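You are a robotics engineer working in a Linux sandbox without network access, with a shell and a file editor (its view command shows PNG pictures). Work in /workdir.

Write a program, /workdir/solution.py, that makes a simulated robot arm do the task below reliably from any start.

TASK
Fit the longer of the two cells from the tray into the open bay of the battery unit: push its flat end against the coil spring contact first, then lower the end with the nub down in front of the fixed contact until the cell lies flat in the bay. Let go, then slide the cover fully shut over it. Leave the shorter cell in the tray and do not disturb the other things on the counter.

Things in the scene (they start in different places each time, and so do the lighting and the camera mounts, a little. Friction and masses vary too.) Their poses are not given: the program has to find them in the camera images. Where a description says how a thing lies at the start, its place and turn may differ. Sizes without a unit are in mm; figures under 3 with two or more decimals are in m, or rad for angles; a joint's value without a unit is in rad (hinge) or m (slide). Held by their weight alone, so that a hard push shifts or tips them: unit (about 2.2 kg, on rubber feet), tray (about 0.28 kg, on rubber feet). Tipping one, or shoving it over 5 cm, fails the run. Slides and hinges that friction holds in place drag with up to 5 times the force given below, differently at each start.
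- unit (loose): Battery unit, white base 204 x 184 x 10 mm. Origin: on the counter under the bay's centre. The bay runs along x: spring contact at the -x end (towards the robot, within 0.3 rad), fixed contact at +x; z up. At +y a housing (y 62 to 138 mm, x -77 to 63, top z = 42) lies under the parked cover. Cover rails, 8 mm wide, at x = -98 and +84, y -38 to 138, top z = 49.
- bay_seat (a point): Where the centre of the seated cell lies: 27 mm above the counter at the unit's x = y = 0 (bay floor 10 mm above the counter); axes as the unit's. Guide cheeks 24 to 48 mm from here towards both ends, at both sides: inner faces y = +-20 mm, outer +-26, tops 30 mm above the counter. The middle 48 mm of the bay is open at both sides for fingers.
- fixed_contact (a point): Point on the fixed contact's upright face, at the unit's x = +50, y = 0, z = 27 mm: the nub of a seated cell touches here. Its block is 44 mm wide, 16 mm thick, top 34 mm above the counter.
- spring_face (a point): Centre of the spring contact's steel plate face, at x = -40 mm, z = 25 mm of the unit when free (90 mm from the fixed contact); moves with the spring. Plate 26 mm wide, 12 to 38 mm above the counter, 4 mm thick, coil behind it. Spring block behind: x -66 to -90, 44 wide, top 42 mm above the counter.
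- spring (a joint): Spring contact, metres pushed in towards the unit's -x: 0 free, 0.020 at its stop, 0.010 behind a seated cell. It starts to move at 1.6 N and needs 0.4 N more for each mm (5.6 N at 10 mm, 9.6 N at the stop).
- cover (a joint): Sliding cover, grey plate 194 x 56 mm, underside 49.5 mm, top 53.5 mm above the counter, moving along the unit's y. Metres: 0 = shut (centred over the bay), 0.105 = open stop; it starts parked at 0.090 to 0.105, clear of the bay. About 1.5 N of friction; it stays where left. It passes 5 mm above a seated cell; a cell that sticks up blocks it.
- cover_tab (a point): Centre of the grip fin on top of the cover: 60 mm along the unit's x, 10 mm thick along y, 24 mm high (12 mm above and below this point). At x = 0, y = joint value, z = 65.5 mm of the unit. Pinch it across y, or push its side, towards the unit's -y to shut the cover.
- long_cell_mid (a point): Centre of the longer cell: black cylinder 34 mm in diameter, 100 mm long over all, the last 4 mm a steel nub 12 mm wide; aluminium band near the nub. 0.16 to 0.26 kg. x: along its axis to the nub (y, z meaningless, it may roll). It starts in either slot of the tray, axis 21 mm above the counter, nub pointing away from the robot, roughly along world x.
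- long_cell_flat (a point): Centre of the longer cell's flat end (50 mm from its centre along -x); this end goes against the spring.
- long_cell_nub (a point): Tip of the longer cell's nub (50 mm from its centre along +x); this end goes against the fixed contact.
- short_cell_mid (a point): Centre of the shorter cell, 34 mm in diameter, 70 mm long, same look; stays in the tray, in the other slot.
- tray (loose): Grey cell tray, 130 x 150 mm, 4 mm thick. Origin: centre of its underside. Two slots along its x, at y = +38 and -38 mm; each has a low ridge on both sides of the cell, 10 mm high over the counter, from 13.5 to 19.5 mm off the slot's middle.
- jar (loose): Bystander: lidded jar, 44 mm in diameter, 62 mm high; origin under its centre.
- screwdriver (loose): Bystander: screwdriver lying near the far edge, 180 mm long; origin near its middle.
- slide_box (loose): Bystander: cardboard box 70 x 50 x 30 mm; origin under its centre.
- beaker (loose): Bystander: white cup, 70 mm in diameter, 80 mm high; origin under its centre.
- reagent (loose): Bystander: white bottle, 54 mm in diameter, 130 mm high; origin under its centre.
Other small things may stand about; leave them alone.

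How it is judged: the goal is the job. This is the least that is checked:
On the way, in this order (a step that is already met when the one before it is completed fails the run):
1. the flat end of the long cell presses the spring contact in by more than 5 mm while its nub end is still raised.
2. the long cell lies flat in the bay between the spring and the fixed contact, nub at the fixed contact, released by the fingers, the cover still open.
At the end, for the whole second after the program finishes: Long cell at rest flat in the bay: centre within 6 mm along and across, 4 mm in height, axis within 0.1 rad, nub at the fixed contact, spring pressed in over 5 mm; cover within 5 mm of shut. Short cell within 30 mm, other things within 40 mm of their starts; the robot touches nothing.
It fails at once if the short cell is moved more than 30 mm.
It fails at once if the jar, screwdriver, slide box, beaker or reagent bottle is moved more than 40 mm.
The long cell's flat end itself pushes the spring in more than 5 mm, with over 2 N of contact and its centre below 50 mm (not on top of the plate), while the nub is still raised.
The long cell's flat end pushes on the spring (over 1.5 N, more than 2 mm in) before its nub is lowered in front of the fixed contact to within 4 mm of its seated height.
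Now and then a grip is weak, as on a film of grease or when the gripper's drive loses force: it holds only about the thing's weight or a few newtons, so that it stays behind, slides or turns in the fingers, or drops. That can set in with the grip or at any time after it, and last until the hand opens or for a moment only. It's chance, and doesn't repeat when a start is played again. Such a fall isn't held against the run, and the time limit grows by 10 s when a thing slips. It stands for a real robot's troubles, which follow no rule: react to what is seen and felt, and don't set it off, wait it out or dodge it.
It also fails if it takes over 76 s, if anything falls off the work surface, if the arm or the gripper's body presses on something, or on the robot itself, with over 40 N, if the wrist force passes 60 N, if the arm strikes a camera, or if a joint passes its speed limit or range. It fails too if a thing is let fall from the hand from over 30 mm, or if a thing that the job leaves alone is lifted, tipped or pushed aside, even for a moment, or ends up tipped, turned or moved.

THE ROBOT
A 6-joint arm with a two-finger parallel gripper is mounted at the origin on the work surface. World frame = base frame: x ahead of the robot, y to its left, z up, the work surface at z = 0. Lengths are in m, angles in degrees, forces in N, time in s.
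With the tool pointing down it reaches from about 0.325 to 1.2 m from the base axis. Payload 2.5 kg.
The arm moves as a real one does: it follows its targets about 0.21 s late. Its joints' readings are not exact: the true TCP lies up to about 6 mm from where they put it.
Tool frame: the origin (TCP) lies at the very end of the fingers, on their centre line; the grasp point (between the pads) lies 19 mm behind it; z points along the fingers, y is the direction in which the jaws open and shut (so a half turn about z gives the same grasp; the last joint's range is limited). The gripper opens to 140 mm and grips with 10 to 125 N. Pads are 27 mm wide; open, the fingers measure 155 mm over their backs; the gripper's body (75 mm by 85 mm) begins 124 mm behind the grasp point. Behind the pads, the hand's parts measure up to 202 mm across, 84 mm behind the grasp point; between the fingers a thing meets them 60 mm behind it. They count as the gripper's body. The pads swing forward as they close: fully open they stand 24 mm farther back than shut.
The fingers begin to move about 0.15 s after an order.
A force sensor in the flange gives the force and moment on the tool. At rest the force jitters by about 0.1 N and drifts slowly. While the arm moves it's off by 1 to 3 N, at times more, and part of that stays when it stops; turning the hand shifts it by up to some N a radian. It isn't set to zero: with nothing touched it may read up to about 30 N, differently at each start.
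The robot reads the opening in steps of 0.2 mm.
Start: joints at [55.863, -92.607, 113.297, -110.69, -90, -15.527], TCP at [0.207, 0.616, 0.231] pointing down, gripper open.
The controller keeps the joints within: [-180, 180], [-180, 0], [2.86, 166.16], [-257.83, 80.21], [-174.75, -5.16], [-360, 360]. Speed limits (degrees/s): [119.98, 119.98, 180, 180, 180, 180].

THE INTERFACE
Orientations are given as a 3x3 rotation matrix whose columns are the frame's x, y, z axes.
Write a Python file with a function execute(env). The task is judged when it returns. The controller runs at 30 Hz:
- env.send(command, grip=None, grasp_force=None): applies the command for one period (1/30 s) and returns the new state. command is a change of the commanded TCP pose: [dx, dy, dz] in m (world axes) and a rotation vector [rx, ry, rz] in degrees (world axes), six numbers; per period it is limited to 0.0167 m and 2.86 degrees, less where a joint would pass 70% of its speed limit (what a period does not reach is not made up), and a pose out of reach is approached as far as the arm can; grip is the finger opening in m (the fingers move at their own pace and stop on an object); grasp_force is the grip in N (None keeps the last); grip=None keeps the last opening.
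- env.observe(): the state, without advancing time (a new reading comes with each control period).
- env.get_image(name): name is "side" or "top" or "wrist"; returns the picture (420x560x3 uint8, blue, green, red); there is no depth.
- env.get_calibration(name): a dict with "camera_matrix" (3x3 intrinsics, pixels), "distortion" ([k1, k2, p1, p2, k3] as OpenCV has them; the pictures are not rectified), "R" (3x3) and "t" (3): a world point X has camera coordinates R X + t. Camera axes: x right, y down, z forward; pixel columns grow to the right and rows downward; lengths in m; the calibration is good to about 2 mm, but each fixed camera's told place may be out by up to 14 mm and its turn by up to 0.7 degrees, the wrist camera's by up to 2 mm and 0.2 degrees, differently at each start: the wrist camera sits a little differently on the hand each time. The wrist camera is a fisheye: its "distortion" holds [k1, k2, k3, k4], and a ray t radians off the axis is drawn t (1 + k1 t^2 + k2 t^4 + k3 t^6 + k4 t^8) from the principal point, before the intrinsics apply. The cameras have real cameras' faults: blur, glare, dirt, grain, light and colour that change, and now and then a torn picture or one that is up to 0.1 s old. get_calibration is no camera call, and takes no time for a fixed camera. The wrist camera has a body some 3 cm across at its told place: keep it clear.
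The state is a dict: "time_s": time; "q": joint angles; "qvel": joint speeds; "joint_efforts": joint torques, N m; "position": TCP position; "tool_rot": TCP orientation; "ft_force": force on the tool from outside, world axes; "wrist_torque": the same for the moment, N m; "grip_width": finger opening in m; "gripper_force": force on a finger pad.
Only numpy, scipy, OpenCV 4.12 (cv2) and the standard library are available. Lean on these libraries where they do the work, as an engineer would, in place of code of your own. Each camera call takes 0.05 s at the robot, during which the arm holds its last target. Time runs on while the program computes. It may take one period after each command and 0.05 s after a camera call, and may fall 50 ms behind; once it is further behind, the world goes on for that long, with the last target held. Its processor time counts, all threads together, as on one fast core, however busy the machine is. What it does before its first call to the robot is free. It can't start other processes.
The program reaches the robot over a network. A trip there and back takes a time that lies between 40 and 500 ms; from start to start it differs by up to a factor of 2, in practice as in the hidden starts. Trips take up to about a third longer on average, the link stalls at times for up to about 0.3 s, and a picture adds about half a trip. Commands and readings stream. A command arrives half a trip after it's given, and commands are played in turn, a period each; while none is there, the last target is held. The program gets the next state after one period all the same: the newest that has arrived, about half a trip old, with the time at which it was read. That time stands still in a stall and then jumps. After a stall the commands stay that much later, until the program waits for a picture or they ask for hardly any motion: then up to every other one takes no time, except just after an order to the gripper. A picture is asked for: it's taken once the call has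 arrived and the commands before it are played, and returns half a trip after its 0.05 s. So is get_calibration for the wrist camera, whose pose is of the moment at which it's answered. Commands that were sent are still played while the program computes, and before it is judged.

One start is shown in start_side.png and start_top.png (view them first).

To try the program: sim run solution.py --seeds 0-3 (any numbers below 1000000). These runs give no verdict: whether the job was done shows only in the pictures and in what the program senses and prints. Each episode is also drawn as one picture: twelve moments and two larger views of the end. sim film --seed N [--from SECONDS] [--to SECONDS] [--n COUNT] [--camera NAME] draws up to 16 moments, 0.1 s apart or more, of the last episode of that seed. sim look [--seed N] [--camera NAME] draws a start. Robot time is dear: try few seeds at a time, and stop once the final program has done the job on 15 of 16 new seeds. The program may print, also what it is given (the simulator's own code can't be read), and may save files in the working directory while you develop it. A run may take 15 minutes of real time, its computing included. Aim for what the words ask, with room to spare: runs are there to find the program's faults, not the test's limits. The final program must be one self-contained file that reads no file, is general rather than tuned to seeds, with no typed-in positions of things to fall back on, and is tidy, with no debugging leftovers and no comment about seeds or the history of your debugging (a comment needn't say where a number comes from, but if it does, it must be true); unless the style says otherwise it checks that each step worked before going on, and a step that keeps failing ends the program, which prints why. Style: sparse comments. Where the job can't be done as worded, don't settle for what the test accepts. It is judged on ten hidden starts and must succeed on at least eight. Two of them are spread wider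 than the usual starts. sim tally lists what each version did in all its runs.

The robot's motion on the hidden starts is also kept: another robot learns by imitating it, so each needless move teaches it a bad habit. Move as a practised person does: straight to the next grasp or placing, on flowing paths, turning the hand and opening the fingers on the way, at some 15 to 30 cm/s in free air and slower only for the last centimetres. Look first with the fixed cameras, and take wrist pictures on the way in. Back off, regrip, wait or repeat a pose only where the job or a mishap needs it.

View /workdir/start_side.png

View /workdir/start_top.png

```bash
cd /workdir; ls -la; sim --help; sim run --help; sim look --help; sim film --help; nproc; python3 -c "import cv2,scipy,numpy;print(cv2.__version__,scipy.__version__,numpy.__version__)"
```

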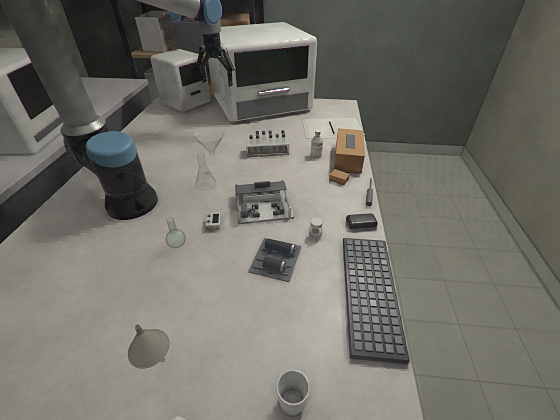

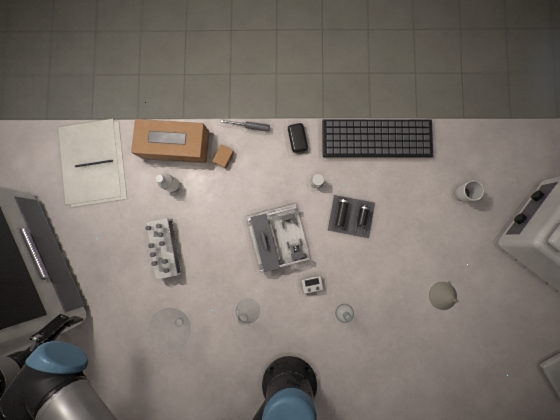

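```text
total 608
drwxr-xr-x  3 agent agent   4096 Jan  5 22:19 .
drwxr-xr-x 23 root  root    4096 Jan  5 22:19 ..
drwxr-xr-x  2 agent agent   4096 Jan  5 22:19 pics
-rw-r--r--  1 agent agent 340438 Jan  1  1970 start_side.png
-rw-r--r--  1 agent agent 262326 Jan  1  1970 start_top.png
usage: sim [-h] {run,look,film,tally} ...

positional arguments:
  {run,look,film,tally}

options:
  -h, --help            show this help message and exit
usage: sim run [-h] [--seeds SEEDS] [--film] program

positional arguments:
  program

options:
  -h, --help     show this help message and exit
  --seeds SEEDS
  --film
usage: sim look [-h] [--seed SEED] [--camera CAMERA]

options:
  -h, --help       show this help message and exit
  --seed SEED
  --camera CAMERA
usage: sim film [-h] [--seed SEED] [--from START] [--to STOP] [--n N]
                [--camera CAMERA]

options:
  -h, --help       show this help message and exit
  --seed SEED
  --from START
  --to STOP
  --n N
  --camera CAMERA
4
4.12.0 1.16.1 2.3.5
```

```bash
cd /workdir; for s in 0 1 2 3; do sim look --seed $s --camera top; done; sim look --seed 0 --camera wrist; sim look --seed 0; ls -la pics; sim tally
```

```text
picture: /workdir/pics/look_1.png
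picture: /workdir/pics/look_2.png
picture: /workdir/pics/look_3.png
picture: /workdir/pics/look_4.png
picture: /workdir/pics/look_5.png
picture: /workdir/pics/look_6.png
total 1656
drwxr-xr-x 2 agent agent   4096 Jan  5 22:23 .
drwxr-xr-x 3 agent agent   4096 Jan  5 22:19 ..
-rw-r--r-- 1 agent agent 233224 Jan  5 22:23 look_1.png
-rw-r--r-- 1 agent agent 237621 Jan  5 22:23 look_2.png
-rw-r--r-- 1 agent agent 373721 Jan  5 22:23 look_3.png
-rw-r--r-- 1 agent agent 272331 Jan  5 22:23 look_4.png
-rw-r--r-- 1 agent agent 216725 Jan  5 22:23 look_5.png
-rw-r--r-- 1 agent agent 343579 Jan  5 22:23 look_6.png
no runs yet
```

```bash
cd /workdir; python3 -c "
import cv2,numpy as np
I=[cv2.imread(f'pics/look_{i}.png') for i in range(1,7)]
print([i.shape for i in I])
cv2.imwrite('m.png',np.vstack([np.hstack(I[:3]),np.hstack(I[3:])]))"
```

View /workdir/m.png

```text
[(420, 560, 3), (420, 560, 3), (420, 560, 3), (420, 560, 3), (420, 560, 3), (420, 560, 3)]
```

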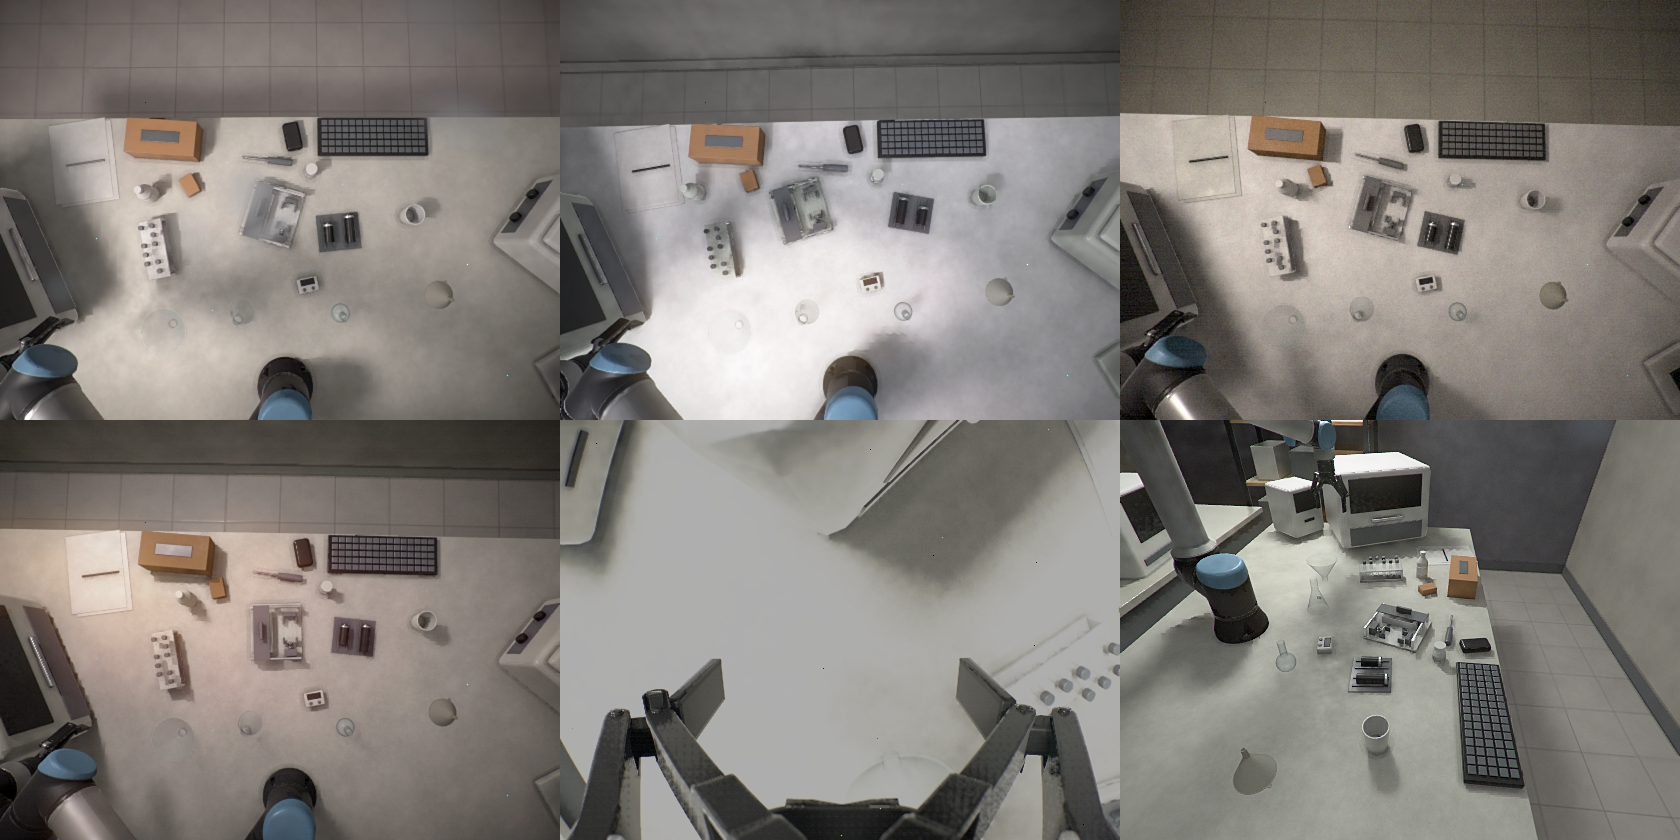

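```bash
cd /workdir; mkdir -p data; cat > p0.py <<'E'
import numpy as np, pickle, time
def execute(env):
    np.set_printoptions(precision=4,suppress=True)
    s=env.observe(); print(s)
    d={}
    for n in ('top','side','wrist'):
        c=env.get_calibration(n); print(n,c, 'pos',-np.array(c['R']).T@c['t'], env.observe()['time_s'])
        d[n]=(env.get_image(n),c); print(env.observe()['time_s'])
    R=np.array(s['tool_rot']);p=np.array(s['position'])
    print('cam in tool',R.T@(-np.array(c['R']).T@c['t']-p), R.T@np.array(c['R']).T)
    d['s']=s
    pickle.dump(d,open('data/p0.pkl','wb'))
    for i in range(40):
        s=env.send([0,0,0.004 if i<10 else 0,0,0,0],grip=0.06)
        print(i,round(s['time_s'],3),np.array(s['position']),s['grip_width'],np.array(s['ft_force']))
E
sim run p0.py --seeds 0
```

```text
seed 0: ran (3.52 s)
  peaks (forces smoothed over 0.04 s; joint_speed as a share of its limit): {'wrist_N': 1.03, 'joint_speed': 0.07}
  printed:
    {'time_s': 0.0, 'q': array([  55.863 ,  -92.6074,  113.2974, -110.6896,  -90.0003,  -15.5281]), 'qvel': array([ 0.0921, -0.0536, -0.1894, -0.0709, -0.1546, -0.0178]), 'joint_efforts': array([  0.0162, -40.4409, -44.7488,  -4.2972,  -0.0141,   0.0082]), 'position': array([0.2074, 0.616 , 0.2312]), 'tool_rot': array([[ 0.3191,  0.9477, -0.    ],
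           [ 0.9477, -0.3191, -0.    ],
           [-0.    ,  0.    , -1.    ]]), 'ft_force': array([  6.6297,  12.2062, -20.4112]), 'wrist_torque': array([ 0.303 , -0.3846, -0.1305]), 'gripper_force': 0.0, 'grip_width': 0.14012}
    top {'camera_matrix': array([[341.5038,   0.    , 284.6538],
           [  0.    , 341.0225, 210.1738],
           [  0.    ,   0.    ,   1.    ]]), 'distortion': array([-0.0514,  0.0587, -0.0005,  0.0008, -0.0193]), 'R': array([[-0.013 , -0.9999,  0.0014],
           [-0.9966,  0.0129, -0.0809],
           [ 0.0808, -0.0025, -0.9967]]), 't': array([0.0074, 0.6103, 1.1715])} pos [0.5136 0.0024 1.217 ] 0.0
    0.1667
    side {'camera_matrix': array([[320.8888,   0.    , 280.62  ],
           [  0.    , 320.9413, 202.71  ],
           [  0.    ,   0.    ,   1.    ]]), 'distortion': array([-0.0328,  0.0366, -0.0002,  0.    , -0.0126]), 'R': array([[ 0.9958,  0.0913,  0.0024],
           [ 0.0564, -0.5946, -0.8021],
           [-0.0718,  0.7988, -0.5972]]), 't': array([-0.5985,  0.0215,  1.2192])} pos [ 0.6823 -0.9066  0.7468] 0.1667
    0.3917
    wrist {'camera_matrix': array([[366.8875,   0.    , 279.5   ],
           [  0.    , 366.625 , 209.5   ],
           [  0.    ,   0.    ,   1.    ]]), 'distortion': array([-0.012,  0.   ,  0.   ,  0.   ]), 'R': array([[ 0.9477, -0.3192,  0.0005],
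           [-0.3112, -0.9234,  0.2248],
           [-0.0713, -0.2132, -0.9744]]), 't': array([0.0005, 0.6039, 0.606 ])} pos [0.2306 0.687  0.4547] 0.5167
    0.75
    cam in tool [ 0.0747 -0.0007 -0.2235] [[-0.0001 -0.9744 -0.2248]
     [ 1.     -0.0002  0.0005]
     [-0.0005 -0.2248  0.9744]]
    0 0.783 [0.2074 0.616  0.2312] 0.14012 [  6.4077  12.3704 -20.4383]
    1 0.825 [0.2074 0.616  0.2312] 0.14012 [  6.5136  12.1044 -20.5068]
    2 0.85 [0.2074 0.616  0.2312] 0.14012 [  6.6102  12.0914 -20.3393]
    3 0.883 [0.2074 0.616  0.2312] 0.14012 [  6.539   12.1755 -20.3241]
    4 0.917 [0.2074 0.616  0.2312] 0.14012 [  6.7689  12.3497 -20.2863]
    5 0.95 [0.2074 0.616  0.2313] 0.14012 [  6.5662  11.7112 -20.8645]
    6 0.983 [0.2074 0.6159 0.2318] 0.14012 [  6.8141  12.33   -21.6337]
    7 1.017 [0.2073 0.6159 0.2329] 0.14012 [  6.7924  12.24   -21.8868]
    8 1.05 [0.2073 0.6159 0.2347] 0.135904 [  6.4367  12.4041 -22.1356]
    9 1.083 [0.2073 0.6159 0.237 ] 0.127968 [  6.1317  12.5661 -21.9373]
    10 1.125 [0.2074 0.6159 0.2405] 0.117552 [  6.4207  12.7876 -21.7732]
    11 1.142 [0.2074 0.6159 0.242 ] 0.113584 [  6.5889  12.7416 -21.913 ]
    12 1.192 [0.2074 0.616  0.247 ] 0.100936 [  6.5684  12.7299 -21.5168]
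    13 1.217 [0.2074 0.616  0.2496] 0.094736 [  7.4776  12.5827 -21.9986]
    14 1.25 [0.2075 0.6161 0.2532] 0.086304 [  6.1297  11.9676 -20.8942]
    15 1.283 [0.2075 0.6161 0.2569] 0.07812000000000001 [  5.645   12.442  -20.1195]
    16 1.317 [0.2076 0.6162 0.2602] 0.069688 [  5.5697  12.9169 -20.9011]
    17 1.35 [0.2076 0.6163 0.263 ] 0.062 [  6.2086  12.1119 -20.546 ]
    18 1.383 [0.2076 0.6163 0.2651] 0.060264000000000005 [  6.6291  13.3775 -20.8346]
    19 1.417 [0.2076 0.6163 0.2668] 0.060016 [  6.1654  13.2163 -20.9149]
    20 1.45 [0.2076 0.6162 0.268 ] 0.060016 [  6.5453  12.3308 -20.4107]
    21 1.483 [0.2075 0.6162 0.2688] 0.060016 [  6.2873  12.4044 -20.6209]
    22 1.517 [0.2075 0.6162 0.2695] 0.060016 [  6.4775  12.7255 -20.6263]
    23 1.55 [0.2075 0.6161 0.27  ] 0.060016 [  6.3332  12.3909 -20.7281]
    24 1.583 [0.2075 0.6161 0.2703] 0.060016 [  6.5157  12.7902 -20.5849]
    25 1.625 [0.2075 0.6161 0.2706] 0.060016 [  6.5367  12.6706 -20.5111]
    26 1.65 [0.2075 0.6161 0.2707] 0.060016 [  6.9898  13.0797 -20.9634]
    27 1.683 [0.2075 0.6161 0.2709] 0.060016 [  6.5306  13.1503 -21.1618]
    28 1.725 [0.2075 0.6161 0.271 ] 0.060016 [  6.4998  12.9633 -21.336 ]
    29 1.75 [0.2074 0.616  0.271 ] 0.060016 [  7.1588  12.9408 -21.5819]
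    30 1.783 [0.2074 0.616  0.2711] 0.060016 [  6.1974  12.8404 -21.5304]
    31 1.808 [0.2074 0.616  0.2711] 0.060016 [  6.9026  12.9085 -21.3465]
    32 1.85 [0.2074 0.616  0.2711] 0.060016 [  7.0964  13.1751 -21.4629]
    33 1.883 [0.2074 0.616  0.2712] 0.060016 [  7.0635  12.7646 -21.3164]
    34 1.917 [0.2074 0.616  0.2712] 0.060016 [  6.988   12.6451 -21.2948]
    35 1.958 [0.2074 0.616  0.2712] 0.060016 [  6.9638  12.7188 -21.4657]
    36 1.983 [0.2074 0.616  0.2712] 0.060016 [  7.0654  12.6381 -21.5401]
    37 2.017 [0.2074 0.616  0.2712] 0.060016 [  6.8883  12.9692 -21.2615]
    38 2.05 [0.2074 0.616  0.2712] 0.060016 [  6.9419  12.6831 -21.691 ]
    39 2.083 [0.2074 0.616  0.2712] 0.060016 [  6.9075  12.5922 -21.308 ]
seed 0 drawn, picture: /workdir/pics/film_1_0.png
1 run
```

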